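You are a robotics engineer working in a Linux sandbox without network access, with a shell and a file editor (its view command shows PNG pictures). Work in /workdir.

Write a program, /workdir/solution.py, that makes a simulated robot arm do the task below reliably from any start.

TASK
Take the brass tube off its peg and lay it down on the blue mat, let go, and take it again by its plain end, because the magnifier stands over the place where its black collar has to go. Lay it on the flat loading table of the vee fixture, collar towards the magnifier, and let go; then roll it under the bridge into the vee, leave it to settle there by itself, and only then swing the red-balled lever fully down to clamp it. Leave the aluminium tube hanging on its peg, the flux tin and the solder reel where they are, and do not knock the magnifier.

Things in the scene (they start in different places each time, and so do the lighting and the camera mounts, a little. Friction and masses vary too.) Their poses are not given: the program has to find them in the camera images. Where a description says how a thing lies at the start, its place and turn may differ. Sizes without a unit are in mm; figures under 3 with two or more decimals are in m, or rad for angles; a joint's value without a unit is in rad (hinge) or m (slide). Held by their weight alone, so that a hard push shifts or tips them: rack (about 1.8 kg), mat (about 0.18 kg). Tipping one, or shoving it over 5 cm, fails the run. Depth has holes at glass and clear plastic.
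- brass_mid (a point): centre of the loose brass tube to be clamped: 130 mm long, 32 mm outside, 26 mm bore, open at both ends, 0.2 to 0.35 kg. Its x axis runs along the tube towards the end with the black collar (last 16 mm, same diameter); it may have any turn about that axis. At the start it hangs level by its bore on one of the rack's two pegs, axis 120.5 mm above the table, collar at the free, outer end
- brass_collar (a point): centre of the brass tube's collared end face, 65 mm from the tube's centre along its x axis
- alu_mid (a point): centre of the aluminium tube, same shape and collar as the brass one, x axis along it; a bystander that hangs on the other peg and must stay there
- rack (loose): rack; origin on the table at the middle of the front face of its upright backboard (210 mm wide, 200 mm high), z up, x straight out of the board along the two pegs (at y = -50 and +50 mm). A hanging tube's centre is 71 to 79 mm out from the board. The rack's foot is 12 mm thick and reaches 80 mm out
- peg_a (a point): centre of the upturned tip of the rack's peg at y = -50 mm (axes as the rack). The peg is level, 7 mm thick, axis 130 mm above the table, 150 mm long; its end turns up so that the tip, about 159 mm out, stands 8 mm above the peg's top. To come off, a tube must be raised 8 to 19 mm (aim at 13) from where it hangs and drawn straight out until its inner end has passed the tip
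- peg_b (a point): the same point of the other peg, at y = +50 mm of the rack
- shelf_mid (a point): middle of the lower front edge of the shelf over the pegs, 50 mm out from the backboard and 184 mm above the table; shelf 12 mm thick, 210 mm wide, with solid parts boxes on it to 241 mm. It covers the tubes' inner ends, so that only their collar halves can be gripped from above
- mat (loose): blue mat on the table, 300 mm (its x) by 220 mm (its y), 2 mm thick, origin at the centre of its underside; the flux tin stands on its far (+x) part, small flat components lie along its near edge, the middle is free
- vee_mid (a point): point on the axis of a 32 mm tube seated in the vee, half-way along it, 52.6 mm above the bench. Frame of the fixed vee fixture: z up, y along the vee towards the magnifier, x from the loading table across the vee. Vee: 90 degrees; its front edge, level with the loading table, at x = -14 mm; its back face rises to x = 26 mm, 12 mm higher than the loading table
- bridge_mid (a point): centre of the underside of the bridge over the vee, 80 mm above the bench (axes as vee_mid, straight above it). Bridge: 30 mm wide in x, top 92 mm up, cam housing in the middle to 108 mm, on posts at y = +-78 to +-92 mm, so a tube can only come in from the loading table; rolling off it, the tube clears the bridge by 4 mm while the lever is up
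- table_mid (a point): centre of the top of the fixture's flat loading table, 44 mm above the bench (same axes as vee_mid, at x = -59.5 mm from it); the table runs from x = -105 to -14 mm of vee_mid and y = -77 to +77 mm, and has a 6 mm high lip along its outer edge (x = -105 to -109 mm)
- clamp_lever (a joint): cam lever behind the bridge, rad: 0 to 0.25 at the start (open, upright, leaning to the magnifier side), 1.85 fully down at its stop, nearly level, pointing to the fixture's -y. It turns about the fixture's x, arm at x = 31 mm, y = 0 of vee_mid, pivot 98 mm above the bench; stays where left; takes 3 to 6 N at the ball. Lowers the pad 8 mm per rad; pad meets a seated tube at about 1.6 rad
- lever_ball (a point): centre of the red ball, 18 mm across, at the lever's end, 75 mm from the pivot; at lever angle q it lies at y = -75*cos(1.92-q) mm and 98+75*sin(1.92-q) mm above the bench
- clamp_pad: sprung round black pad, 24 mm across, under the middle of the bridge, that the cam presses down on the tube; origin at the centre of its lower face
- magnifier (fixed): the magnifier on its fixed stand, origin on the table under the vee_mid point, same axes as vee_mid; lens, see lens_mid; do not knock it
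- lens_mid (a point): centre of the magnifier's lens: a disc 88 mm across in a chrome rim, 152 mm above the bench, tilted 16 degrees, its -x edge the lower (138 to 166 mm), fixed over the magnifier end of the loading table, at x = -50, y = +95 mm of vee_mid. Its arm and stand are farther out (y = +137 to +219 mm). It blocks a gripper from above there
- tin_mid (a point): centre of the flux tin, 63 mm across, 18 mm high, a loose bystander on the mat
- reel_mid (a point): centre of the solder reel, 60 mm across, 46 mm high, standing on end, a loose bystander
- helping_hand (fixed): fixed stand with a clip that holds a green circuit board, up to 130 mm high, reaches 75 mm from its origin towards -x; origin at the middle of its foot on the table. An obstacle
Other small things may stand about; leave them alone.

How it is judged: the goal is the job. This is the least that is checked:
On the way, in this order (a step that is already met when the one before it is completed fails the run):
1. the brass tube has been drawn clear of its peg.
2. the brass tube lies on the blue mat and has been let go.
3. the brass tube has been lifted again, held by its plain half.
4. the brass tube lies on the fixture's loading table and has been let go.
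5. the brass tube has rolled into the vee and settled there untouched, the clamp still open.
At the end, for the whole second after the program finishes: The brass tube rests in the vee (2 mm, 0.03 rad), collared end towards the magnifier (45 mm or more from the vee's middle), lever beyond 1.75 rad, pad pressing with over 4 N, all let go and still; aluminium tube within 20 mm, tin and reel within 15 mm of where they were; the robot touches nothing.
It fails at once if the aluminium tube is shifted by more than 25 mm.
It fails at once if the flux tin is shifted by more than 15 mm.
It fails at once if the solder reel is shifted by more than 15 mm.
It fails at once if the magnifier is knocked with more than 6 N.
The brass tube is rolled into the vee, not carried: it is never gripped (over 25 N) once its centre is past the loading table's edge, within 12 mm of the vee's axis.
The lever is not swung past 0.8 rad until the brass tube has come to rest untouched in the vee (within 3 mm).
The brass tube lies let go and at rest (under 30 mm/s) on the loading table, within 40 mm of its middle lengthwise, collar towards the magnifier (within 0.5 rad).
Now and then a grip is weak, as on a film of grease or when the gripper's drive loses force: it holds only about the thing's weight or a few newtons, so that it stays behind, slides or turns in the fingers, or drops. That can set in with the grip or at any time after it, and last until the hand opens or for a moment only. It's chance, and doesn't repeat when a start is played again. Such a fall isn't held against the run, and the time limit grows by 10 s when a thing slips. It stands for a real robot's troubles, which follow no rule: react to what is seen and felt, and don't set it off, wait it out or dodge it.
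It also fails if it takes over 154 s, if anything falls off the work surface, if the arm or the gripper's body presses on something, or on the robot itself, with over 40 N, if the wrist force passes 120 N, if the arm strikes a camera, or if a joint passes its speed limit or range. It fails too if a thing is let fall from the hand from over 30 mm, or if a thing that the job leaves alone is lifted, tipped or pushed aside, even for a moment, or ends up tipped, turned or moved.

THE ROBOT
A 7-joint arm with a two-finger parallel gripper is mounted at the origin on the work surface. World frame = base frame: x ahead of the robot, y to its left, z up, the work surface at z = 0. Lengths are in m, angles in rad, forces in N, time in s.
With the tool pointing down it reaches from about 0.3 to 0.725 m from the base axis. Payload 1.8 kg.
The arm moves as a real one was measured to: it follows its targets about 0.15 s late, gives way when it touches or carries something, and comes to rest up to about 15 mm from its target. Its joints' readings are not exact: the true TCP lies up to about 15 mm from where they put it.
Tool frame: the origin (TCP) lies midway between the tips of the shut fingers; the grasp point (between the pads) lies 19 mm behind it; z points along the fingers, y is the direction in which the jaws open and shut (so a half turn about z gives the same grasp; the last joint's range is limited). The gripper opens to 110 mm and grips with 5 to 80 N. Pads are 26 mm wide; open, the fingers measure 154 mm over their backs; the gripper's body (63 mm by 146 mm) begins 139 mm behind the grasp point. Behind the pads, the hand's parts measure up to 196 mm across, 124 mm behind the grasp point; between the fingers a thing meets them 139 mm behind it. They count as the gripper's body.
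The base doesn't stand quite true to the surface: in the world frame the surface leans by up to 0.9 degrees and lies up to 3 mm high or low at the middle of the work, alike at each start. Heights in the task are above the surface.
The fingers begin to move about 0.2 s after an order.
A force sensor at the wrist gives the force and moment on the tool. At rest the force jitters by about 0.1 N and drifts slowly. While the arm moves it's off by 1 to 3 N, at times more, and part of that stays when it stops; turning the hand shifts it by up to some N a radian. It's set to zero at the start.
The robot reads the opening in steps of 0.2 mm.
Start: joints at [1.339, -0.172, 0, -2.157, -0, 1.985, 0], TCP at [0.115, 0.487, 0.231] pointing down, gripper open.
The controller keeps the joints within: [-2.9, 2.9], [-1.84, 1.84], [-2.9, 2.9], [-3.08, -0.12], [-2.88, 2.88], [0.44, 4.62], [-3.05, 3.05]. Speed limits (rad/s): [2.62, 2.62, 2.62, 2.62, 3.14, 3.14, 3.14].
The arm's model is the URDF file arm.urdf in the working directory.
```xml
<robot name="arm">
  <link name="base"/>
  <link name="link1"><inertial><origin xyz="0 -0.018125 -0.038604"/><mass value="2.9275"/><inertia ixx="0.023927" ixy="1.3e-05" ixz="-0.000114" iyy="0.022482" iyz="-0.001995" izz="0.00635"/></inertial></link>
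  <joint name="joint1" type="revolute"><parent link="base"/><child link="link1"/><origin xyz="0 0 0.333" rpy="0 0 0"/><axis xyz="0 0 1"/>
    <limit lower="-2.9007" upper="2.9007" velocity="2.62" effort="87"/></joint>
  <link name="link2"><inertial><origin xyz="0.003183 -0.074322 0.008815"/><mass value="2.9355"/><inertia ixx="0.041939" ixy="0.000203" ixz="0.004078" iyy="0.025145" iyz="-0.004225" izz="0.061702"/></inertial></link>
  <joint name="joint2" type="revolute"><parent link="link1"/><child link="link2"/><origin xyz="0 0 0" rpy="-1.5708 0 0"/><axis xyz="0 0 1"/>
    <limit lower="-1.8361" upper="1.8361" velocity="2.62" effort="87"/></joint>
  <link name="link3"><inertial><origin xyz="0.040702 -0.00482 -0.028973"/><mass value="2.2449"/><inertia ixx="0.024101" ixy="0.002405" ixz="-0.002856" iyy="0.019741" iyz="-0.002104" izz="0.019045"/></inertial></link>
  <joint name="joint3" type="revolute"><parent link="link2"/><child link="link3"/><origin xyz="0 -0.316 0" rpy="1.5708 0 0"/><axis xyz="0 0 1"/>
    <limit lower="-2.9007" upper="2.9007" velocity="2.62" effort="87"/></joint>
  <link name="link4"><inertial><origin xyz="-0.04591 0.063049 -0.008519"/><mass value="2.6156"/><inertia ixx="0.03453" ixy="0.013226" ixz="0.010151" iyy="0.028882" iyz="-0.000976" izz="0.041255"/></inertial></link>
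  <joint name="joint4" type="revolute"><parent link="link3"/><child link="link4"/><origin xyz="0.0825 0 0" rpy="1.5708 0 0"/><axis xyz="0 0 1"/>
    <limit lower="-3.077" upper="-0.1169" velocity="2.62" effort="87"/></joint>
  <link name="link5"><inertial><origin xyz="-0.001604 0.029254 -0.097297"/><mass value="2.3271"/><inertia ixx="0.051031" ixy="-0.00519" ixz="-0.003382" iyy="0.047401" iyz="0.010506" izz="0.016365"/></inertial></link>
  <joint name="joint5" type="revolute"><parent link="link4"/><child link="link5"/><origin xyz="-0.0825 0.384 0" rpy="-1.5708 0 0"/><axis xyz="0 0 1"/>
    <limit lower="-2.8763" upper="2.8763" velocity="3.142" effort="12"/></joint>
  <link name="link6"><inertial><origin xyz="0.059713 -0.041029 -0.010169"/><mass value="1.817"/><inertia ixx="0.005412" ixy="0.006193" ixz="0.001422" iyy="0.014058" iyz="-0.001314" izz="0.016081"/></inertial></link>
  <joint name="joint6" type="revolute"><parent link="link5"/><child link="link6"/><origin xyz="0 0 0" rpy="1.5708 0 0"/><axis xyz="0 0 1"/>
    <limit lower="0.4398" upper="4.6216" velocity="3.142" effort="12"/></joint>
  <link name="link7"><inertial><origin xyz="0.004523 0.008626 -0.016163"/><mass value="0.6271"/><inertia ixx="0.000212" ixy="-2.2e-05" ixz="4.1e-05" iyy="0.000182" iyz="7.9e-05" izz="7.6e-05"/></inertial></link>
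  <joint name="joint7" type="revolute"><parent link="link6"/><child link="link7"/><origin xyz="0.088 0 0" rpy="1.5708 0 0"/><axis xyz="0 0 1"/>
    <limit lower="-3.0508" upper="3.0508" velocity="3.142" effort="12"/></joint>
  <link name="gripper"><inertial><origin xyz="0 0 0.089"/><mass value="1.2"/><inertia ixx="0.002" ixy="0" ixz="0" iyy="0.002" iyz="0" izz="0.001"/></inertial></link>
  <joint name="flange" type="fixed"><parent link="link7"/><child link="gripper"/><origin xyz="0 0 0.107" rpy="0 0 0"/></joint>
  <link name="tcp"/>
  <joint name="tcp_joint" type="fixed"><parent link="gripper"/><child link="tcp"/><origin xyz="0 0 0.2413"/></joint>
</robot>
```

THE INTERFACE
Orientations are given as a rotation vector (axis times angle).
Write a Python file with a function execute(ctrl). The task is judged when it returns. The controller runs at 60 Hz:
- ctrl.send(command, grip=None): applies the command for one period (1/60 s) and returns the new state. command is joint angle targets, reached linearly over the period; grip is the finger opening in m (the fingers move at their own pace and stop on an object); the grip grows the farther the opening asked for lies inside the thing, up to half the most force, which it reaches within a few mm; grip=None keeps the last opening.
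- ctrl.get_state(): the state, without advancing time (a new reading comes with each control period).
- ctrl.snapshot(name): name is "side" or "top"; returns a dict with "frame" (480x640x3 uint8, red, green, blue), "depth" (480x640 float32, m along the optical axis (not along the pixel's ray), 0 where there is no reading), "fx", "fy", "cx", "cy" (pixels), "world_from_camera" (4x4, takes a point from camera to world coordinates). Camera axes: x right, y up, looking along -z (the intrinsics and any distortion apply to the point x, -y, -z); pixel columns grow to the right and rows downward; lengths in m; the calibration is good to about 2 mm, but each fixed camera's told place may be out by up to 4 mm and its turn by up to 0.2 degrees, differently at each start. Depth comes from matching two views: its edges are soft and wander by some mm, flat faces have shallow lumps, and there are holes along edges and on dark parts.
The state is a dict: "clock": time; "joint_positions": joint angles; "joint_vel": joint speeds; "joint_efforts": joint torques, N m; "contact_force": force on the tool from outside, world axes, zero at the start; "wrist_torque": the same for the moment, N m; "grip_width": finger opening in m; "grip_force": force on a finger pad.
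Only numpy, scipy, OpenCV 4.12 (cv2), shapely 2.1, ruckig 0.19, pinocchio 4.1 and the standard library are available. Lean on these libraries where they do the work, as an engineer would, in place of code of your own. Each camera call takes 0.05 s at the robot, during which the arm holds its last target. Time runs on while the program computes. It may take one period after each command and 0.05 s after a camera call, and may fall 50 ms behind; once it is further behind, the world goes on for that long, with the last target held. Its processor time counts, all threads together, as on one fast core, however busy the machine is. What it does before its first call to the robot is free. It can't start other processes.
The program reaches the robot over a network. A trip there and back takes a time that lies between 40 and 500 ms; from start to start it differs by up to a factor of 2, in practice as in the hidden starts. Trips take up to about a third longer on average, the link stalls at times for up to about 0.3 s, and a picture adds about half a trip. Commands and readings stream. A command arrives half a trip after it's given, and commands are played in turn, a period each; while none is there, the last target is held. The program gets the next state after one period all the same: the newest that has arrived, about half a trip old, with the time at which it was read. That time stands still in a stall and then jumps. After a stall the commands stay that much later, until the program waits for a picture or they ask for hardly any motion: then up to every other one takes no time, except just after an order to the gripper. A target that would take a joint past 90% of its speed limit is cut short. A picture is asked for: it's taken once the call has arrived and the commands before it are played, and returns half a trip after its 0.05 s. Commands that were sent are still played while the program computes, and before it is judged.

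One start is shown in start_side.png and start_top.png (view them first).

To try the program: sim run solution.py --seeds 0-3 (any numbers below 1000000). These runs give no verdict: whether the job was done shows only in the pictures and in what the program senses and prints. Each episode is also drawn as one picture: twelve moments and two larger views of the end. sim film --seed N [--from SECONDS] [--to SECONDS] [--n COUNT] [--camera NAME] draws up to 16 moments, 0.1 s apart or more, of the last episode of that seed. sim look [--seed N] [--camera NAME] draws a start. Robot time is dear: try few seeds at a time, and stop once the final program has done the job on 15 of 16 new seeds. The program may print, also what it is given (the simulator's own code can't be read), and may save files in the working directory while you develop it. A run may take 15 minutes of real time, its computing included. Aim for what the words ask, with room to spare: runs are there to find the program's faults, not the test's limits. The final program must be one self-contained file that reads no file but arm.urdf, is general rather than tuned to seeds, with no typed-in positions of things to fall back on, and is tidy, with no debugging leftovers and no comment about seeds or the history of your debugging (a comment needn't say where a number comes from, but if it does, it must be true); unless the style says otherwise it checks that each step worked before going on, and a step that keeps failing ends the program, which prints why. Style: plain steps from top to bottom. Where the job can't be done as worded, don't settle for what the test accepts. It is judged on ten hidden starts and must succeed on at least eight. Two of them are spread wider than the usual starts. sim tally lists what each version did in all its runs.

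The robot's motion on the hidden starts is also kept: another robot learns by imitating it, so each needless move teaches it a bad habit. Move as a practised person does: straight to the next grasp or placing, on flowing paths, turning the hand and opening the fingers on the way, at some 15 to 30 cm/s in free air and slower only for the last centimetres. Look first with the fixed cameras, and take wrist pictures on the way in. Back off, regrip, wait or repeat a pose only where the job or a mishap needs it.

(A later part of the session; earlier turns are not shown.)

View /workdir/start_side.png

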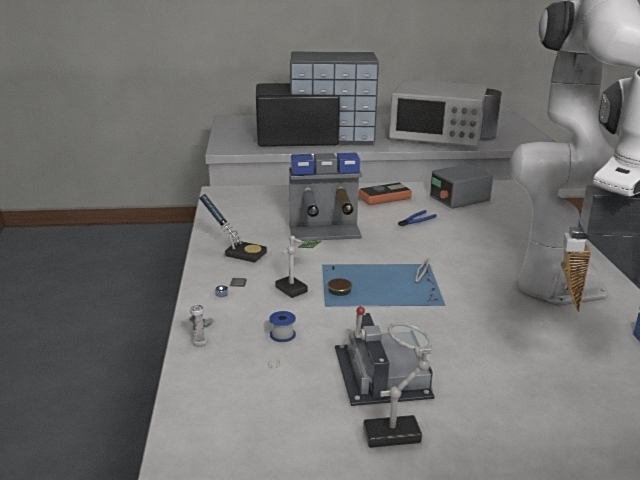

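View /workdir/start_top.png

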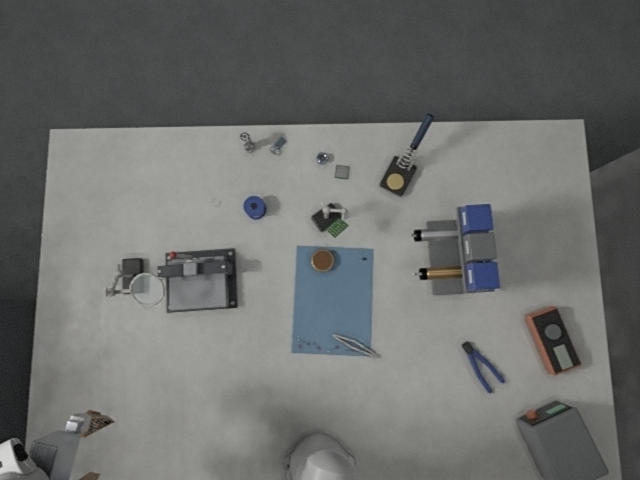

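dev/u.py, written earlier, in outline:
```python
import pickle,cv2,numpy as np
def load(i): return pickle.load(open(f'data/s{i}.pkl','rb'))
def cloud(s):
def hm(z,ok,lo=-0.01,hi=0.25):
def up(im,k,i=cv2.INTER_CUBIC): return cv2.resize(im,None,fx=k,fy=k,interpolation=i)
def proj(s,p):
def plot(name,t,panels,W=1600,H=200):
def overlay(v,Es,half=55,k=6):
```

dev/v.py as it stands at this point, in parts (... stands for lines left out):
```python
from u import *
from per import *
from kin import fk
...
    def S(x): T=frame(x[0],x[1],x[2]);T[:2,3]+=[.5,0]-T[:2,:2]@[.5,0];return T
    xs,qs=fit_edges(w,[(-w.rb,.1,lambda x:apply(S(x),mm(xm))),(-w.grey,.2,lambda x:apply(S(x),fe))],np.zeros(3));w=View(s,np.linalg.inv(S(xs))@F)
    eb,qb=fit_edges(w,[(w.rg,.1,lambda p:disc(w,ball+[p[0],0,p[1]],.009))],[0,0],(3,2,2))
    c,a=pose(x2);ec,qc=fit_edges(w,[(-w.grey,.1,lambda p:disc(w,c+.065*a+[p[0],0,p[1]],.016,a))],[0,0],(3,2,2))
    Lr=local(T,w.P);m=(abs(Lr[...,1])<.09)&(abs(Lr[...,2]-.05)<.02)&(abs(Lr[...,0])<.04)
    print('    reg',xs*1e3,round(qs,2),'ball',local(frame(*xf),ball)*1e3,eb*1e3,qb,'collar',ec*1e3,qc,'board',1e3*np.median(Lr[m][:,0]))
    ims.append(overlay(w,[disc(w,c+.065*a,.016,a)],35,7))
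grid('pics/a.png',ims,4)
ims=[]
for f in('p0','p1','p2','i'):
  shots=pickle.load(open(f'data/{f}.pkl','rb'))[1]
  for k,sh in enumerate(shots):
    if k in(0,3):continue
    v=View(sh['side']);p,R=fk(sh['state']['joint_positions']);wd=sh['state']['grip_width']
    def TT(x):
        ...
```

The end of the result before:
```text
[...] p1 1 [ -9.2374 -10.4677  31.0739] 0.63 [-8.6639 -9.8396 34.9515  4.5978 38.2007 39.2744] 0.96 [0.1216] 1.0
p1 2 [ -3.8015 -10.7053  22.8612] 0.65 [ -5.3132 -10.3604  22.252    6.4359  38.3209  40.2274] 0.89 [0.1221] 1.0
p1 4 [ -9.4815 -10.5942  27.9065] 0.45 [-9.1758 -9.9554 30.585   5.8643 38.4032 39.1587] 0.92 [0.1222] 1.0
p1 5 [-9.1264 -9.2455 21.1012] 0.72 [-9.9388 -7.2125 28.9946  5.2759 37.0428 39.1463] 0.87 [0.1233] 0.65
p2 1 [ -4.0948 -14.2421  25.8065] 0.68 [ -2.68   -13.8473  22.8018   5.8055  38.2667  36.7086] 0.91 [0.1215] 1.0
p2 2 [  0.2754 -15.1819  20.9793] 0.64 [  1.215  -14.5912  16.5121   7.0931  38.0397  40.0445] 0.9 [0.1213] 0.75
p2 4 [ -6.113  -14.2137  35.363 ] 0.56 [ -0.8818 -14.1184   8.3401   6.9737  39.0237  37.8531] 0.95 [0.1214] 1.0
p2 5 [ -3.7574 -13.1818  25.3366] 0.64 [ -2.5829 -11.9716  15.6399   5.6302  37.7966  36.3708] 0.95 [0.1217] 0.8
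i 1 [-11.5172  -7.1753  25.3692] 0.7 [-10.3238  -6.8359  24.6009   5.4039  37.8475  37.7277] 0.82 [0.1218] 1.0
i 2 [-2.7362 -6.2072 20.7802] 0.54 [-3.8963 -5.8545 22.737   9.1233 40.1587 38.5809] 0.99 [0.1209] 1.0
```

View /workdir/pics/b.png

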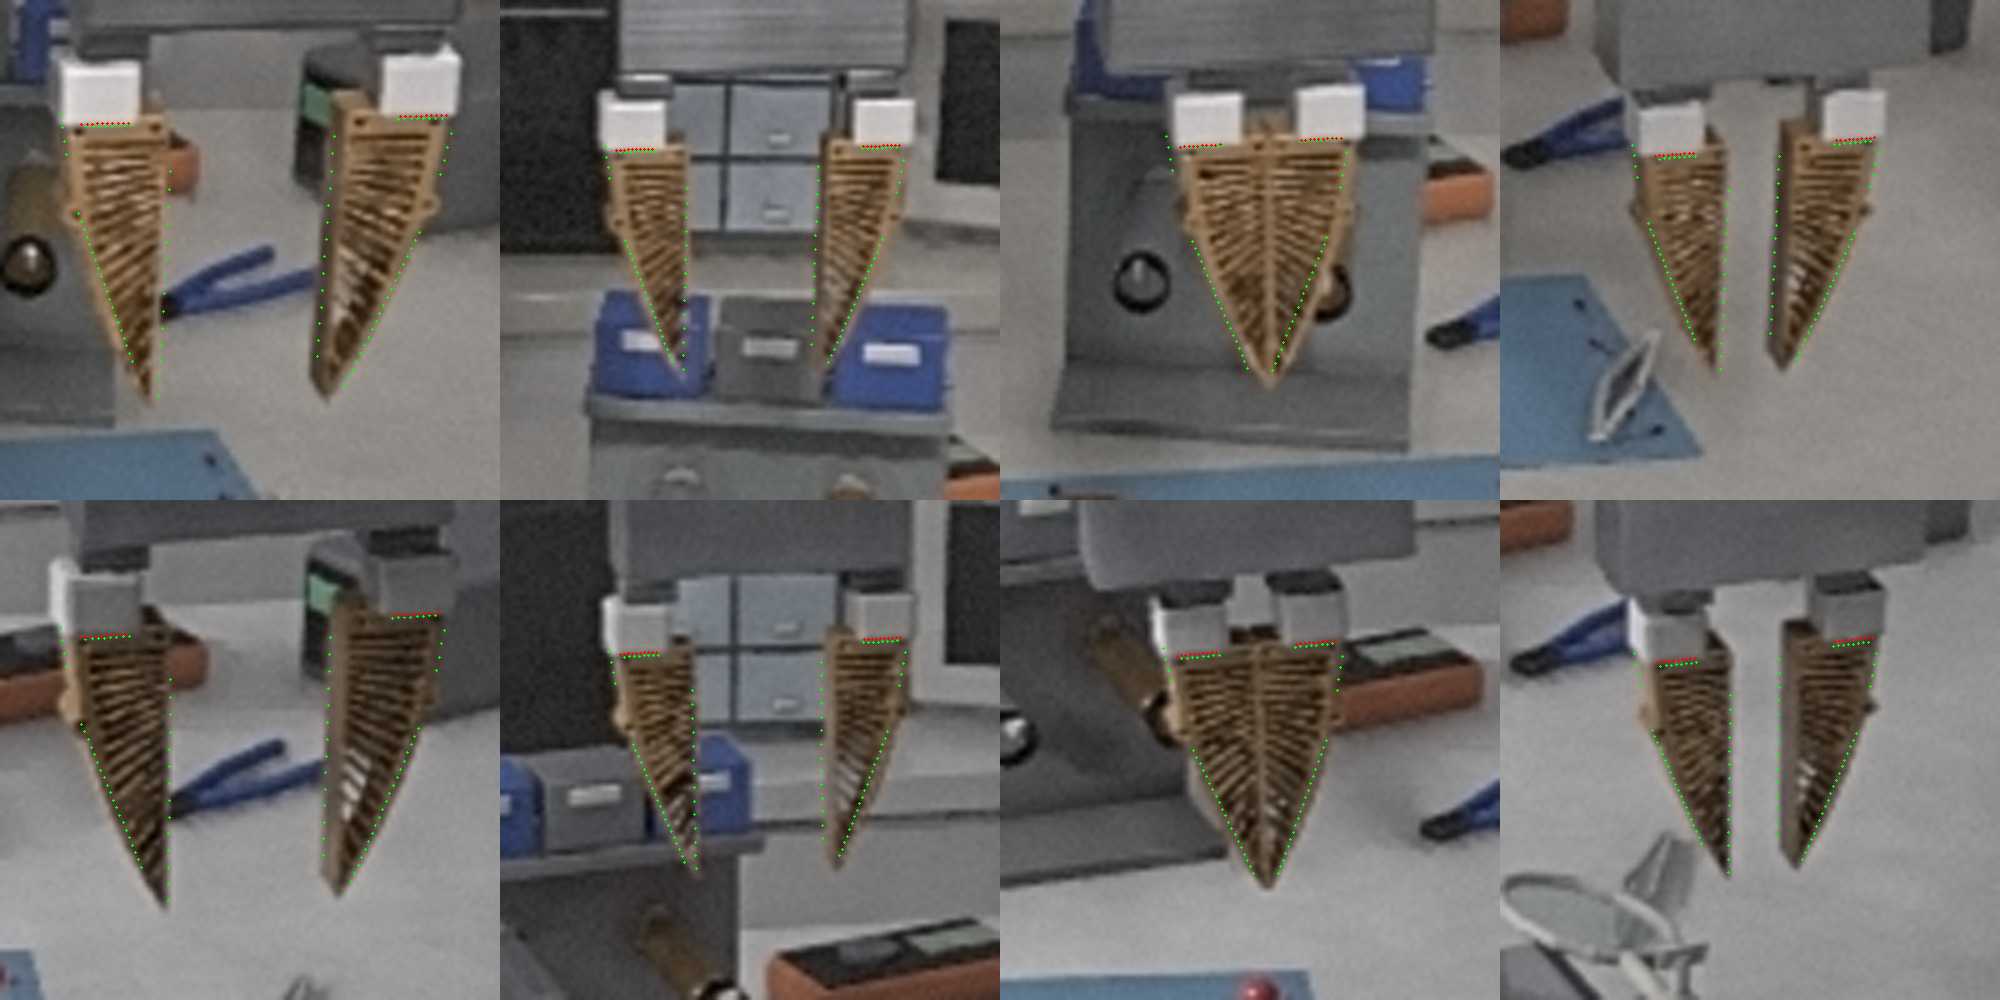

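```bash
cd /workdir; cat > solution.py <<'E'
"""Brass tube: off its peg, regrip on the mat, onto the loading table, roll into the vee, clamp.

Everything is planned in the bench frame: the world frame levelled so that the bench is z = 0.
A hand pose is (x, y, z, yaw, tilt): the TCP, the heading of the tool's x axis (which lies along
a held tube) and the hand's lean about that axis.
"""
from collections import namedtuple

import cv2
import numpy as np
import pinocchio as pin
import ruckig
from scipy.spatial.transform import Rotation

cv2.setNumThreads(1)

DT = 1 / 60
UP = np.array([0.0, 0.0, 1.0])

# The things
TUBE_R, TUBE_HALF, COLLAR_SEAM, TUBE_WEIGHT = 0.016, 0.065, 0.049, 2.7
HANG_Z, HANG_OUT, PEG_TIP, PEG_LIFT = 0.1205, 0.075, 0.163, 0.013
MAT_Z, TABLE_Z = 0.002, 0.044
BALL_R, LEVER_ARM, LEVER_STOP = 0.009, 0.075, 1.85

# The way of working
BITE = 0.011                            # how far the fingertips reach past the middle of a thing
COLLAR_HOLD, PLAIN_HOLD = 0.018, -0.036  # grasp places along the tube, from its middle
OPEN, RELEASE, SHUT_ON_TUBE = 0.066, 0.054, 0.020
LAY_X = -0.068                          # where the tube is laid, across the loading table
PUSH_TILT = 0.62                        # with this lean the shut fingers meet the tube below its axis
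FAST, BRISK, SLOW = 0.28, 0.15, 0.05
TRIES = 4

# The arm: its springs and joint friction, and the corrections to its joint readings
JOINT_SPRING = np.diag([40.0, 30, 50, 25, 35, 25, 10])
FLANGE_SPRING = np.diag([750.0, 750, 750, 15, 15, 15])
JOINT_FRICTION = np.array([0.8, 0.95, 0.65, 0.85, 0.75, 0.87, 0.47])
UNMODELLED_WEIGHT = 2.7
JOINT_ZERO = np.zeros(7)


class Failed(Exception):
    """A step cannot be completed."""


# ---------------------------------------------------------------- geometry

def frame(x, y, yaw):
    c, s = np.cos(yaw), np.sin(yaw)
    return np.array([[c, -s, 0, x], [s, c, 0, y], [0, 0, 1, 0], [0, 0, 0, 1.0]])


def apply(T, points):
    return np.asarray(points) @ T[:3, :3].T + T[:3, 3]


def local(T, points):
    return (np.asarray(points) - T[:3, 3]) @ T[:3, :3]


def yaw_of(T):
    return np.arctan2(T[1, 0], T[0, 0])


def heading(yaw):
    return np.array([np.cos(yaw), np.sin(yaw), 0.0])


def unit(v):
    return v / np.linalg.norm(v)


def wrap(angle):
    return (angle + np.pi) % (2 * np.pi) - np.pi


def pose(point, yaw, tilt=0.0):
    return np.r_[point, yaw, tilt]


def ball_at(angle):
    """Centre of the lever's ball in the fixture's frame."""
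    return np.array([0.031, -LEVER_ARM * np.cos(1.92 - angle), 0.098 + LEVER_ARM * np.sin(1.92 - angle)])


Tube = namedtuple("Tube", "mid yaw")    # yaw points to the collar


# ---------------------------------------------------------------- pictures

class View:
    """One picture, placed in the bench frame, with its colour channels and 3D points."""
    GRID = np.dstack(np.meshgrid(np.arange(640.0), np.arange(480.0)))

    def __init__(self, shot, to_bench=np.eye(4)):
        self.T = to_bench @ shot["world_from_camera"]
        self.eye = self.T[:3, 3]
        self.focal = np.array([shot["fx"], -shot["fy"]])
        self.centre = np.array([shot["cx"], shot["cy"]])
        depth = np.where(shot["depth"] > 0, shot["depth"], np.nan)
        self.points = self.eye + self.ray(self.GRID) * depth[..., None]
        self.height = np.nan_to_num(self.points[..., 2]).astype(np.float32)
        rgb = shot["frame"].astype(np.float32)
        r, g, b = cv2.split(rgb / np.median(rgb[200:400:4, 200:500:4].reshape(-1, 3), axis=0))
        self.dark = -(r + g + b) / 3
        self.blue, self.red, self.orange = b - r, r - g, np.maximum(r - b, 0)

    def ray(self, uv):
        return ((uv - self.centre) / self.focal) @ self.T[:3, :2].T - self.T[:3, 2]

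    def pixel(self, points):
        p = local(self.T, points)
        return self.centre + self.focal * p[..., :2] / -p[..., 2:]

    def at_height(self, uv, z):
        ray = self.ray(uv)
        return self.eye + ray * (z - self.eye[2]) / ray[..., 2:]

    def read(self, image, points):
        return sample(image, self.pixel(points))


def sample(image, uv):
    grid = uv.reshape(-1, uv.shape[-2], 2).astype(np.float32)
    return cv2.remap(image, grid, None, cv2.INTER_LINEAR, borderMode=cv2.BORDER_REPLICATE).reshape(uv.shape[:-1])


def blobs(mask, least):
    """Pixel lists of the mask's connected parts, largest first."""
    _, labels, stats, _ = cv2.connectedComponentsWithStats(mask.astype(np.uint8))
    areas = stats[:, cv2.CC_STAT_AREA]
    return [np.argwhere(labels == k)[:, ::-1] for k in np.argsort(-areas) if k and areas[k] >= least]


def grow(image, size):
    return cv2.dilate(image.astype(np.float32), np.ones((size, size)))


def oblong(points):
    """Centre, heading of the long side, length and width of the box round the points."""
    centre, (a, b), degrees = cv2.minAreaRect(points[:, :2].astype(np.float32))
    return np.array(centre), np.radians(degrees) + (np.pi / 2 if a < b else 0), max(a, b), min(a, b)


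# An outline is an array of short 3D strokes that run anticlockwise round the thing as it is seen.

def line(a, b, n=24):
    a, b = np.asarray(a, float), np.asarray(b, float)
    return a + (b - a) * ((np.arange(n)[:, None] + [0.5, 0.6]) / n)[..., None]


def rectangle(x0, x1, y0, y1, z):
    corners = [(x0, y0, z), (x1, y0, z), (x1, y1, z), (x0, y1, z)]
    return np.vstack([line(a, b) for a, b in zip(corners, corners[1:] + corners[:1])])


def arc(centre, radius, a, b, start=0.0, end=6.0, n=20):
    t = (np.linspace(start, end, n)[:, None] + [0, 0.02 * np.sign(end - start)])[..., None]
    return centre + radius * (np.cos(t) * a + np.sin(t) * b)


def disc(centre, radius, normal):
    a = unit(np.cross([1, 0, 0.1], normal))
    return arc(centre, radius, a, np.cross(unit(normal), a))


def find_edges(view, image, outline, reach):
    """For each stroke: where the image steps up most towards the inside, the normal, and the step."""
    uv = view.pixel(outline)
    along = uv[:, 1] - uv[:, 0]
    normal = along[:, ::-1] * [1, -1] / np.linalg.norm(along, axis=1)[:, None]
    s = np.arange(-reach - 2, reach + 2.01, 0.25)
    profile = sample(image, uv[:, :1] + s[:, None] * normal[:, None])
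    step, s = profile[:, 8:] - profile[:, :-8], s[4:-4]
    best = np.where(abs(s) <= reach, step, -np.inf).argmax(axis=1)
    peak = step[np.arange(len(step)), best]
    weight = np.maximum(step - 0.6 * peak[:, None], 0) * (abs(s - s[best, None]) <= 2) + 1e-9
    place = weight @ s / weight.sum(axis=1)
    return uv[:, 0] + place[:, None] * normal, normal, peak * (abs(s[best]) < reach)


def fit_outline(view, parts, guess, reaches=(5, 3, 2, 2)):
    """Fit parameters so that outlines lie on edges. A part is (image, clear step, outline(parameters)).

    Returns the parameters and the share of strokes that ended on a clear edge.
    """
    x = np.array(guess, float)
    for reach in reaches:
        found = [find_edges(view, image / clear, outline(x), reach) for image, clear, outline in parts]
        edge, normal, step = (np.concatenate(column) for column in zip(*found))

        def miss(x):
            points = np.vstack([outline(x)[:, 0] for _, _, outline in parts])
            return ((view.pixel(points) - edge) * normal).sum(axis=1)

        r = miss(x)
        J = np.array([(miss(x + 1e-4 * e) - r) / 1e-4 for e in np.eye(len(x))]).T
        dx = np.zeros(len(x))
        for scale in np.geomspace(reach, 0.6, 8):
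            w = np.clip(step, 0, 1) ** 2 / (1 + ((r + J @ dx) / scale) ** 2)
            dx = -np.linalg.solve(J.T @ (w[:, None] * J) + 200 * np.eye(len(x)), J.T @ (w * r))
        x += dx
    return x, np.mean((abs(r + J @ dx) < 1) & (step > 0.5))


# ---------------------------------------------------------------- finding things

MAT_OUTLINE = rectangle(-0.15, 0.15, -0.11, 0.11, MAT_Z)
PLATE_OUTLINE = rectangle(-0.11, 0.06, -0.1, 0.1, 0.008)    # the fixture's dark base plate


def levelling(shot):
    """The transform that puts the bench, as this camera sees it, at z = 0."""
    p = View(shot).points[::3, ::3].reshape(-1, 3)
    p = p[(abs(p[:, 2]) < 0.025) & (p[:, 0] > 0.2) & (np.hypot(p[:, 0], p[:, 1]) < 0.9)]
    for _ in range(5):
        middle = p.mean(axis=0)
        slope = np.linalg.lstsq((p - middle)[:, :2], (p - middle)[:, 2], rcond=None)[0]
        off = (p - middle) @ np.r_[-slope, 1]
        p = p[abs(off) < 2.5 * off.std()]
    T = np.eye(4)
    T[:3, :3] = Rotation.from_rotvec([-slope[1], slope[0], 0]).as_matrix()
    T[:3, 3] = middle * [1, 1, 0] - T[:3, :3] @ middle
    return T


def find_mat(top):
    found = blobs((top.blue > 0.12) & (top.red < -0.05) & (abs(top.points[..., 2]) < 0.012), 2000)
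    if not found:
        raise Failed("the blue mat is not in sight")
    centre, yaw, _, _ = oblong(top.at_height(found[0], MAT_Z))
    x, _ = fit_outline(top, [(top.blue, 0.1, lambda x: apply(frame(*x), MAT_OUTLINE))], np.r_[centre, yaw])
    return frame(*x)


def find_fixture(top):
    """Turn a height model about the red ball until it matches, then fit the base plate's outline."""
    x, y = np.mgrid[-0.1:0.0151:0.005, -0.075:0.0751:0.005].reshape(2, -1)
    model = np.c_[x, y, np.where(x > -0.016, 0.092, TABLE_Z)]
    guesses = []
    for blob in blobs((top.red > 0.1) & (top.red > 0.7 * top.orange) & (grow(top.height, 5) > 0.11), 6)[:4]:
        ball = top.at_height(blob.mean(axis=0), ball_at(0.12)[2])
        for yaw in np.arange(-np.pi, np.pi, 0.04):
            for angle in (0.03, 0.12, 0.22):
                guess = np.r_[(ball - apply(frame(0, 0, yaw), ball_at(angle)))[:2], yaw]
                seen = top.read(top.height, apply(frame(*guess), model))
                guesses.append((np.minimum(abs(seen - model[:, 2]), 0.02).mean(), *guess))
    if not guesses:
        raise Failed("the lever's red ball is not in sight")
    x, share = fit_outline(top, [(top.dark, 0.2, lambda x: apply(frame(*x), PLATE_OUTLINE))], min(guesses)[1:])
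    if share < 0.5:
        raise Failed("the vee fixture is not recognised")
    return frame(*x)


def lever_angle(view, fixture):
    angles = np.arange(-0.1, 2.0, 0.01)
    redness = view.read(view.red - 0.6 * view.orange, apply(fixture, [ball_at(a) for a in angles]))
    if redness.max() < 0.03:
        return None
    return np.average(angles, weights=np.maximum(redness - 0.5 * redness.max(), 0))


def find_rack(top):
    """The row of parts boxes gives the rack's place and, by their back edges, its turn."""
    tops = (abs(top.height - 0.24) < 0.012) & (top.points[..., 0] > 0.2)
    for blob in blobs(grow(tops, 7), 600):
        u, v = blob[tops[blob[:, 1], blob[:, 0]]].T
        centre, yaw, length, width = oblong(top.points[v, u])
        if abs(length - 0.2) < 0.03 and abs(width - 0.065) < 0.025:
            break
    else:
        raise Failed("the rack is not in sight")
    yaw += np.pi / 2
    tubes = local(frame(*centre, yaw), top.points[abs(top.height - 0.13) < 0.012])
    if np.median(tubes[(abs(tubes[:, 0]) < 0.14) & (abs(tubes[:, 1]) < 0.07), 0]) < 0:
        yaw += np.pi
    backs = np.vstack([line((-0.03, y + 0.025, 0.241), (-0.03, y - 0.025, 0.241)) for y in (0.07, -0.07)])
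    (yaw, _), _ = fit_outline(top, [(top.blue, 0.1, lambda x: apply(frame(*centre, x[0]), backs + [x[1], 0, 0]))],
                              [yaw, 0])
    return frame(*(centre - 0.013 * heading(yaw)[:2]), wrap(yaw))


def fit_tube(view, tube, shown=-0.06, turn=True):
    """Refine a level tube's place from its flanks (from `shown` onwards) and its collar."""
    def placed(x):
        return Tube(np.r_[x[:2], tube.mid[2]], x[2] if turn else tube.yaw)

    def axes(x):
        mid, yaw = placed(x)
        across = unit(np.cross(view.eye - mid, heading(yaw)))
        return mid, heading(yaw), across

    def flanks(x, start, end, n):
        mid, along, across = axes(x)
        a, b, side = mid + start * along, mid + end * along, TUBE_R * across
        return np.vstack([line(a - side, b - side, n), line(b + side, a + side, n)])

    def seam(x):
        mid, along, across = axes(x)
        return arc(mid + COLLAR_SEAM * along, TUBE_R, np.cross(along, across), across, 0.9, -0.9, 10)

    x, share = fit_outline(view, [(view.orange, 0.06, lambda x: flanks(x, shown, 0.044, 16)),
                                  (view.dark, 0.2, lambda x: flanks(x, 0.052, 0.062, 4)),
                                  (view.dark, 0.15, seam)], np.r_[tube.mid[:2], tube.yaw])
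    return placed(x), share


def brass_in(view):
    return (view.orange > 0.09) & (view.red < 0.62 * view.orange)


def find_hanging_tube(top, rack):
    """The brass tube on whichever peg shows brass, or None."""
    out = np.arange(0.05, 0.23, 0.002)
    for y in (-0.05, 0.05):
        ridge = apply(rack, np.c_[out, np.full(len(out), y), np.full(len(out), HANG_Z + TUBE_R)])
        brass = (top.read(brass_in(top).astype(np.float32), ridge) > 0.5) & (top.read(grow(top.height, 3), ridge) > 0.1)
        if brass.sum() > 15:
            mid = out[brass].max() - COLLAR_SEAM - 0.002
            guess = Tube(apply(rack, [mid, y, HANG_Z]), yaw_of(rack))
            return fit_tube(top, guess, shown=max(0.05 - mid, -0.06), turn=False)[0]
    return None


def finger_outline(view, hand, opening):
    """The fingers' orange silhouette, seen from about the tool's x axis."""
    eye = local(hand, view.eye)
    near = np.sign(eye[0])
    profile = np.array([(0, -0.12), (0, 0), (0.0055, 0), (0.038, -0.083), (0.038, -0.12)])
    strokes = []
    for side in (1, -1):
        corners = np.c_[np.zeros(5), side * (profile[:, 0] + opening / 2), profile[:, 1]]
        for i, n in ((0, 14), (2, 20), (3, 3))[int(opening < 0.015):]:
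            a, span = corners[i], corners[i + 1] - corners[i]
            face_shows = side * np.array([0, -span[2], span[1]]) @ (eye - a) > 0
            a = a + [0.013 * (-near if face_shows else near), 0, 0]
            strokes.append(line(a + 0.1 * span, a + 0.9 * span, n)[:, ::-int(side * near)])
    return apply(hand, np.vstack(strokes))


def mount_outline(view, hand, opening):
    """The lower edges of the white blocks that carry the fingers."""
    near = np.sign(local(hand, view.eye)[0])
    return apply(hand, np.vstack([line((0.015 * near, y + 0.01 * near, -0.1216), (0.015 * near, y - 0.01 * near, -0.1216), 10)
                                  for y in (opening / 2 + 0.027, -opening / 2 - 0.027)]))


def hand_error(side, hand, opening):
    """How far the hand is seen from where it is believed to be, across the camera's line of sight."""
    across = hand[:3, 1] * np.cos(0) if False else unit(np.cross(UP, hand[:3, 0]))

    def moved(x):
        T = hand.copy()
        T[:3, 3] += x[0] * across + x[1] * UP
        return T

    parts = [(side.orange, 0.06, lambda x: finger_outline(side, moved(x), opening)),
             (-side.dark, 0.1, lambda x: mount_outline(side, moved(x), opening))]
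    x, _ = fit_outline(side, parts[:1], [0, 0], (8, 5))
    x, share = fit_outline(side, parts, x, (4, 3, 2))
    return (x[0] * across + x[1] * UP), share


class Scene:
    """What the fixed cameras show at the start, and their places in the bench frame."""

    def __init__(self, ctrl):
        self.ctrl = ctrl
        shots = {name: ctrl.snapshot(name) for name in ("top", "side")}
        self.to_bench = {name: levelling(shot) for name, shot in shots.items()}
        self.level = self.to_bench["top"].copy()
        self.level[:3, :3] = Rotation.from_matrix([T[:3, :3] for T in self.to_bench.values()]).mean().as_matrix()
        self.first = top = View(shots["top"], self.to_bench["top"])
        self.mat, self.fixture, self.rack = find_mat(top), find_fixture(top), find_rack(top)
        self.lever = lever_angle(top, self.fixture)
        self.hanging = find_hanging_tube(top, self.rack)
        if self.hanging is None:
            raise Failed("no brass tube hangs on the rack")
        self.register_side(View(shots["side"], self.to_bench["side"]))
        self.obstacles = self.find_obstacles(top)

    def register_side(self, side):
        """Slide the side camera along the bench until it agrees with the top camera."""
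        along = heading(self.hanging.yaw)
        plate = np.vstack([line((0.06, -0.1, 0.008), (0.06, 0.1, 0.008)), line((0.06, 0.1, 0), (-0.11, 0.1, 0))])
        known = [(side.blue, 0.1, apply(self.mat, MAT_OUTLINE)), (side.dark, 0.2, apply(self.fixture, plate)),
                 (side.dark, 0.1, disc(self.hanging.mid + TUBE_HALF * along, TUBE_R, along))]
        x, _ = fit_outline(side, [(image, clear, lambda x, o=outline: apply(frame(*x), o))
                                  for image, clear, outline in known], np.zeros(3))
        self.to_bench["side"] = np.linalg.inv(frame(*x)) @ self.to_bench["side"]

    def find_obstacles(self, top):
        """Points of all that stands on the bench or lies on the mat, but for the robot and the brass tube."""
        solid = top.points[(cv2.medianBlur(top.height, 3) > 0.012) & (top.height > 0.012)]
        solid = solid[(solid[:, 0] > 0.27) & (solid[:, 2] < 0.26) & (np.hypot(*solid[:, :2].T) < 0.9)]
        near = local(frame(*self.hanging.mid[:2], self.hanging.yaw), solid)
        solid = solid[(abs(near[:, 1]) > 0.025) | (abs(near[:, 0] - 0.03) > 0.06)]
        x, y = np.mgrid[-0.14:0.141:0.004, -0.1:0.101:0.004].reshape(2, -1)
        on_mat = apply(self.mat, np.c_[x, y, np.full(len(x), 0.01)])
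        blue = top.read(top.blue / -top.dark, on_mat)
        litter = on_mat[(blue < 0.5 * np.median(blue)) & (top.read(grow(top.height, 5), on_mat) < 0.05)]
        pegs = apply(self.rack, np.vstack([line((0.05, y, 0.14), (PEG_TIP, y, 0.14))[:, 0] for y in (-0.05, 0.05)]))
        return np.vstack([solid[::2], litter, pegs])

    def look(self, name):
        return View(self.ctrl.snapshot(name), self.to_bench[name])

    def gaps(self, tube, half_length, half_width):
        """Distance of each obstacle point from a rectangle round the tube's middle."""
        p = abs(local(frame(*tube.mid[:2], tube.yaw), self.obstacles)[:, :2]) - [half_length, half_width]
        return np.linalg.norm(np.maximum(p, 0), axis=1) + np.minimum(p.max(axis=1), 0)

    def free_place_on_mat(self, yaw):
        """The place nearest the mat's middle that leaves room for the tube and the open hand."""
        half_width = np.minimum(0.04 + 0.4 * self.obstacles[:, 2], 0.075)

        def merit(tube):
            p = abs(local(frame(*tube.mid[:2], yaw), self.obstacles)[:, :2])
            room = np.maximum(p[:, 0] - TUBE_HALF, p[:, 1] - half_width).min()
            ends = local(self.mat, tube.mid + np.outer([-TUBE_HALF, TUBE_HALF], heading(yaw)))
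            inside = ([0.15, 0.11] - abs(ends[:, :2])).min()
            return min(room, 0.035, 2.5 * inside) - 0.1 * np.linalg.norm(local(self.mat, tube.mid)[:2])

        places = [Tube(apply(self.mat, [x, y, MAT_Z + TUBE_R]), yaw)
                  for x in np.arange(-0.07, 0.071, 0.01) for y in np.arange(-0.04, 0.041, 0.01)]
        return max(places, key=merit)

    def carrying_height(self, a, b):
        """Lowest height of the tube's axis at which tube and fingers clear everything from a to b."""
        highest = 0.0
        for t in np.linspace(0, 1, 10):
            mid, yaw = a.mid + t * (b.mid - a.mid), a.yaw + t * wrap(b.yaw - a.yaw)
            p = abs(local(frame(*mid[:2], yaw), self.obstacles)[:, :2])
            highest = self.obstacles[(p[:, 0] < TUBE_HALF + 0.01) & (p[:, 1] < 0.055), 2].max(initial=highest)
        return highest + TUBE_R + 0.025


# ---------------------------------------------------------------- the arm

Leg = namedtuple("Leg", "goal speed blend grip", defaults=(FAST, 0.0, None))


def progress(length, speed):
    """Share of a straight leg covered at each period, with limited jerk."""
    task, path = ruckig.InputParameter(1), ruckig.Trajectory(1)
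    task.current_position, task.target_position = [0.0], [length]
    task.max_velocity, task.max_acceleration, task.max_jerk = [speed], [0.7], [3.5]
    ruckig.Ruckig(1).calculate(task, path)
    return np.array([path.at_time(min(t, path.duration))[0][0] for t in np.arange(DT, path.duration + DT, DT)]) / length


class Arm:
    """Moves the hand through poses, leading the soft arm by what friction and load would hold back."""

    def __init__(self, ctrl, level):
        self.ctrl, self.level = ctrl, level
        self.model = pin.buildModelFromUrdf("arm.urdf")
        self.data = self.model.createData()
        self.tcp, self.flange = self.model.getFrameId("tcp"), self.model.getFrameId("gripper")
        self.state = ctrl.get_state()
        self.q = self.state["joint_positions"] + JOINT_ZERO
        self.offset = np.zeros(3)       # where the camera sees the hand, less where the joints put it
        self.load = np.zeros(3)         # force that the hand is to exert
        self.grip = None
        self.sliding = np.zeros(7)      # direction in which each joint last moved
        self.lead = np.zeros(7)
        self.pose = pose(self.hand()[:3, 3], yaw_of(self.hand()))
        self.start = self.pose.copy()

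    def forward(self, q):
        pin.framesForwardKinematics(self.model, self.data, q)
        T = self.level @ self.data.oMf[self.tcp].homogeneous
        T[:3, 3] += self.offset
        return T

    def jacobian(self, frame_id):
        return pin.computeFrameJacobian(self.model, self.data, self.q, frame_id, pin.LOCAL_WORLD_ALIGNED)

    def hand(self):
        """The hand's measured frame."""
        return self.forward(self.state["joint_positions"] + JOINT_ZERO)

    def step(self, goal):
        R = frame(0, 0, goal[3])[:3, :3] @ pin.exp3(np.array([goal[4] + np.pi, 0, 0]))
        T, J = self.forward(self.q), self.jacobian(self.tcp)
        error = np.r_[goal[:3] - T[:3, 3], pin.log3(R @ T[:3, :3].T)]
        error *= min(1, 0.03 / (np.linalg.norm(error) + 1e-9))
        untwist = -self.q * [0, 0, 1, 0, 1, 0, 0] * min(0.05, 3 * np.linalg.norm(goal - self.pose))
        dq = untwist + J.T @ np.linalg.solve(J @ J.T + 1e-4 * np.eye(6), error - J @ untwist)
        self.q, self.pose = self.q + dq, goal

        self.sliding = np.clip(self.sliding + dq / 0.002, -1, 1)
        torque = JOINT_FRICTION * self.sliding + J[:3].T @ (self.load + UNMODELLED_WEIGHT * UP)
        Jf = self.jacobian(self.flange)
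        self.lead += 0.25 * (np.linalg.solve(Jf.T @ FLANGE_SPRING @ Jf + JOINT_SPRING, torque) - self.lead)
        self.state = self.ctrl.send(self.q + self.lead - JOINT_ZERO, self.grip)

    def move(self, *legs):
        """Run straight legs; each starts when the one before has only its `blend` left to go."""
        poses, orders, at, begin = np.array([self.pose]), {}, self.pose, 0
        for leg in legs:
            span = leg.goal - at
            length = max(np.linalg.norm(span[:3]), 0.2 * abs(span[3]), 0.3 * abs(span[4]), 1e-4)
            share = progress(length, leg.speed)
            poses = np.pad(poses, ((0, max(0, begin + len(share) - len(poses))), (0, 0)), "edge")
            poses[begin:] += np.pad(share, (0, len(poses) - begin - len(share)), "edge")[:, None] * span
            if leg.grip is not None:
                orders[begin] = leg.grip
            begin += max(1, np.searchsorted(share, 1 - leg.blend / length))
            at = leg.goal
        for i, goal in enumerate(poses):
            self.grip = orders.get(i, self.grip)
            self.step(goal)

    def hold(self, seconds):
        for _ in range(round(seconds / DT)):
            self.step(self.pose)

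    def settle(self):
        """Hold until the readings show the arm at rest at the end of its path."""
        self.hold(0.25)
        for _ in range(90):
            if (abs(self.state["joint_vel"]).max() < 0.015
                    and np.linalg.norm(self.hand()[:3, 3] - self.pose[:3]) < 0.012):
                return
            self.step(self.pose)

    def fingers(self, opening):
        """Order an opening, wait until the fingers have moved and stopped, and return their gap."""
        self.grip = opening
        before, gaps = self.state["grip_width"], {}
        for _ in range(120):
            self.step(self.pose)
            gaps[self.state["clock"]] = gap = self.state["grip_width"]
            if abs(gap - before) > 0.003 and np.ptp(list(gaps.values())[-5:]) < 0.0005:
                break
        return gap


# ---------------------------------------------------------------- the job

def correct_hand(arm, scene):
    arm.hold(0.3)
    side = scene.look("side")
    arm.state = arm.ctrl.get_state()
    error, share = hand_error(side, arm.hand(), arm.state["grip_width"])
    print("hand", np.round(error * 1e3, 1), round(share, 2), "track", np.round((arm.hand()[:3, 3] - arm.pose[:3]) * 1e3, 1))
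    if share > 0.4:
        arm.offset += error
        arm.pose[:3] += error


def note(arm, text):
    print(f"{arm.state['clock']:.1f} {text} track", np.round((arm.hand()[:3, 3] - arm.pose[:3]) * 1e3, 1), "F", np.round(arm.state["contact_force"], 1),
          "M", np.round(arm.state["wrist_torque"], 3), "w", round(arm.state["grip_width"], 4), round(arm.state["grip_force"], 1))


def holding(tube, place, rise=0.0):
    return pose(tube.mid + place * heading(tube.yaw) + (rise - BITE) * UP, tube.yaw)


def execute(ctrl):
    scene = Scene(ctrl)
    arm = Arm(ctrl, scene.level)
    arm.offset += [-0.003, 0, -0.009]
    arm.pose[:3] += arm.offset
    tube, fixture = scene.hanging, scene.fixture
    yaw = yaw_of(fixture) + np.pi / 2
    print("tube", tube, "fixture", fixture[:2, 3], yaw, scene.lever)

    over = holding(tube, COLLAR_HOLD, 0.045)
    entry = holding(tube, 0.09, 0.13)
    arm.move(Leg(entry, FAST, 0.08, OPEN), Leg(over, BRISK))
    correct_hand(arm, scene)
    arm.move(Leg(holding(tube, COLLAR_HOLD), BRISK))
    arm.fingers(SHUT_ON_TUBE)
    note(arm, "gripped")
    arm.load = TUBE_WEIGHT * UP
    drawn = Tube(apply(scene.rack, [PEG_TIP + TUBE_HALF + 0.018, local(scene.rack, tube.mid)[1], HANG_Z + PEG_LIFT]), tube.yaw)
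    spot = scene.free_place_on_mat(yaw)
    print("spot", local(scene.mat, spot.mid), scene.carrying_height(drawn, spot))
    height = max(scene.carrying_height(drawn, spot) - spot.mid[2], 0.07)
    arm.move(Leg(holding(tube, COLLAR_HOLD, PEG_LIFT), SLOW, 0.001), Leg(holding(drawn, COLLAR_HOLD), 0.12, 0.008),
             Leg(holding(spot, COLLAR_HOLD, height), FAST, 0.03), Leg(holding(spot, COLLAR_HOLD, 0.01), BRISK, 0.005),
             Leg(holding(spot, COLLAR_HOLD, -0.003), 0.03))
    arm.load = 0 * UP
    arm.settle()
    note(arm, "on mat")
    arm.fingers(OPEN)
    note(arm, "open")
    arm.move(Leg(holding(spot, COLLAR_HOLD, 0.004), BRISK, 0.003), Leg(holding(spot, PLAIN_HOLD, 0.004), BRISK, 0.01), Leg(holding(spot, PLAIN_HOLD), BRISK))
    correct_hand(arm, scene)
    arm.fingers(SHUT_ON_TUBE)
    note(arm, "regripped")
    arm.load = TUBE_WEIGHT * UP

    def at(y, z):
        return Tube(apply(fixture, [LAY_X, y, z]), yaw)
    z = max(scene.carrying_height(spot, at(-0.15, 0)), 0.095)
    print("carry", z)
    laid = at(0, TABLE_Z + TUBE_R)
    arm.move(Leg(holding(spot, PLAIN_HOLD, z - spot.mid[2]), FAST, 0.03), Leg(holding(at(-0.15, z), PLAIN_HOLD), FAST, 0.05),
             Leg(holding(at(-0.04, 0.09), PLAIN_HOLD), FAST, 0.03), Leg(holding(laid, PLAIN_HOLD, 0.015), BRISK))
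    correct_hand(arm, scene)
    scene.look("top")
    note(arm, "over table")
    arm.move(Leg(holding(laid, PLAIN_HOLD, -0.003), 0.03))
    arm.load = 0 * UP
    arm.settle()
    note(arm, "on table")
    arm.fingers(RELEASE)
    note(arm, "open")

    def tip(x, y, z, tilt=-PUSH_TILT):
        return pose(apply(fixture, [x, y, z]), yaw, tilt)
    arm.move(Leg(holding(laid, PLAIN_HOLD, 0.05), BRISK, 0.012), Leg(tip(-0.099, -0.003, 0.095), FAST, 0.01, 0.0), Leg(tip(-0.099, -0.003, 0.055), BRISK))
    correct_hand(arm, scene)
    t, share = fit_tube(scene.look("top"), laid)
    print("laid", np.round(local(fixture, t.mid) * 1e3, 1), round(t.yaw - yaw, 3), share)
    arm.move(Leg(tip(-0.024, -0.003, 0.054), 0.08), Leg(tip(-0.07, -0.01, 0.1), BRISK))
    scene.look("top")
    scene.look("side")

    def on_ball(angle, rise=0.0):
        return pose(apply(fixture, ball_at(angle)) + (rise - 0.008) * UP, yaw)
    arm.move(Leg(tip(-0.045, 0.0, 0.21, -0.2), FAST, 0.03, 0.045), Leg(on_ball(scene.lever, 0.035), FAST, 0.012), Leg(on_ball(scene.lever), BRISK))
    arm.fingers(0.008)
    note(arm, "ball")
    for s in progress(LEVER_ARM * (LEVER_STOP + 0.08 - scene.lever), 0.08):
        angle = scene.lever + s * (LEVER_STOP + 0.08 - scene.lever)
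        arm.load = 4.5 * fixture[:3, :3] @ unit(ball_at(angle + 0.01) - ball_at(angle))
        arm.step(on_ball(angle))
    arm.settle()
    note(arm, "lever")
    arm.load = 0 * UP
    arm.move(Leg(on_ball(LEVER_STOP), SLOW))
    arm.fingers(0.032)
    arm.move(Leg(on_ball(LEVER_STOP, 0.08), BRISK))
    print("lever", lever_angle(scene.look("side"), fixture))
    scene.look("top")
E
sed -i 's/hand\[:3, 1\] \* np.cos(0) if False else //' solution.py
cat > dev/wrap.txt <<'E'

_execute=execute
def execute(ctrl):
    import pickle,traceback,time
    class P:
        log=[];shots=[];arm=None
        def send(s,q,g=None):
            st=ctrl.send(q,g);a=P.arm;s.log.append((np.array(q),g,st,a.q.copy(),a.pose.copy(),a.hand()[:3,3]));return st
        def get_state(s): return ctrl.get_state()
        def snapshot(s,n):
            r=ctrl.snapshot(n);s.shots.append((n,r,ctrl.get_state(),len(s.log),None if P.arm is None else P.arm.offset.copy()));return r
    init=Arm.__init__
    def i2(self,*a):
        P.arm=self;init(self,*a)
    Arm.__init__=i2
    try:_execute(P())
    except Exception:print(traceback.format_exc())
    name='data/r_%d.pkl'%(time.time_ns()//1000%10**10);pickle.dump((P.log,P.shots),open(name,'wb'));print('LOG',name)
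E
cat > dev/go.sh <<'E'
cd /workdir; cat ${2:-solution.py} dev/wrap.txt > dev/logged.py; sim run dev/logged.py --seeds $1 > dev/out.txt 2>&1
awk '/^seed [0-9]+:/{s=$2;sub(":","",s)} /LOG/{system("mv "$2" data/r"s".pkl");next} {print}' dev/out.txt
E
cat > dev/v.py <<'E'
from u import *
import sys,time;sys.path.insert(0,'.')
from solution import *
class C:
    def __init__(s,d):s.d=d
    def snapshot(s,n):return s.d[n][0]
ims=[]
for i in range(8):
    t=time.process_time();sc=Scene(C(load(i)));t1=time.process_time();yaw=yaw_of(sc.fixture)+np.pi/2;spot=sc.free_place_on_mat(yaw);t2=time.process_time()
    tube=sc.hanging;drawn=Tube(apply(sc.rack,[PEG_TIP+TUBE_HALF+.018,local(sc.rack,tube.mid)[1],.1335]),tube.yaw)
    print(i,round(t1-t,2),round(t2-t1,2),local(sc.rack,tube.mid),round(tube.yaw,3),round(sc.lever,2),local(sc.mat,spot.mid),sc.carrying_height(drawn,drawn),sc.carrying_height(drawn,spot),sc.carrying_height(spot,Tube(apply(sc.fixture,[LAY_X,-.15,0]),yaw)))
    r=lambda t:apply(frame(*t.mid[:2],t.yaw),rectangle(-.065,.065,-.016,.016,t.mid[2]))
    v=sc.first;v.rgb=load(i)['top'][0]['frame'];ims.append(overlay(v,[sc.obstacles[abs(sc.obstacles[:,1])<.45],r(spot),np.vstack([r(tube),r(drawn)])],160,2)[120:520])
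grid('pics/a.png',ims,3)
E
python dev/v.py
```

View /workdir/pics/a.png

```text
0 0.23 0.01 [0.0747 0.0499 0.1205] 1.376 0.18 [0.01  0.03  0.018] 0.041 0.041 0.10333736051610595
1 0.15 0.01 [0.0773 0.0503 0.1205] 1.751 0.12 [0.02  0.    0.018] 0.041 0.041 0.1313319869820083
2 0.12 0.01 [0.0719 0.0496 0.1205] 1.411 0.12 [0.    0.    0.018] 0.041 0.041 0.137477667467195
3 0.13 0.01 [0.0769 0.0499 0.1205] 1.606 0.14 [ 0.07  -0.03   0.018] 0.041 0.041 0.08658161120421068
4 0.14 0.01 [0.0772 0.0498 0.1205] 1.402 0.13 [0.    0.    0.018] 0.041 0.041 0.13625713708740847
5 0.12 0.01 [ 0.0721 -0.0505  0.1205] 1.485 0.05 [0.01  0.    0.018] 0.041 0.041 0.14545767888467273
6 0.12 0.01 [ 0.0774 -0.0526  0.1205] 1.522 0.02 [0.    0.    0.018] 0.16866554401571174 0.16866554401571174 0.12371146752277337
7 0.12 0.01 [0.0762 0.0484 0.1205] 1.464 -0.02 [-0.02   0.01   0.018] 0.06126356772722626 0.06126356772722626 0.11230461406988587
/workdir/solution.py:402: RuntimeWarning: invalid value encountered in divide
  blue = top.read(top.blue / -top.dark, on_mat)
```

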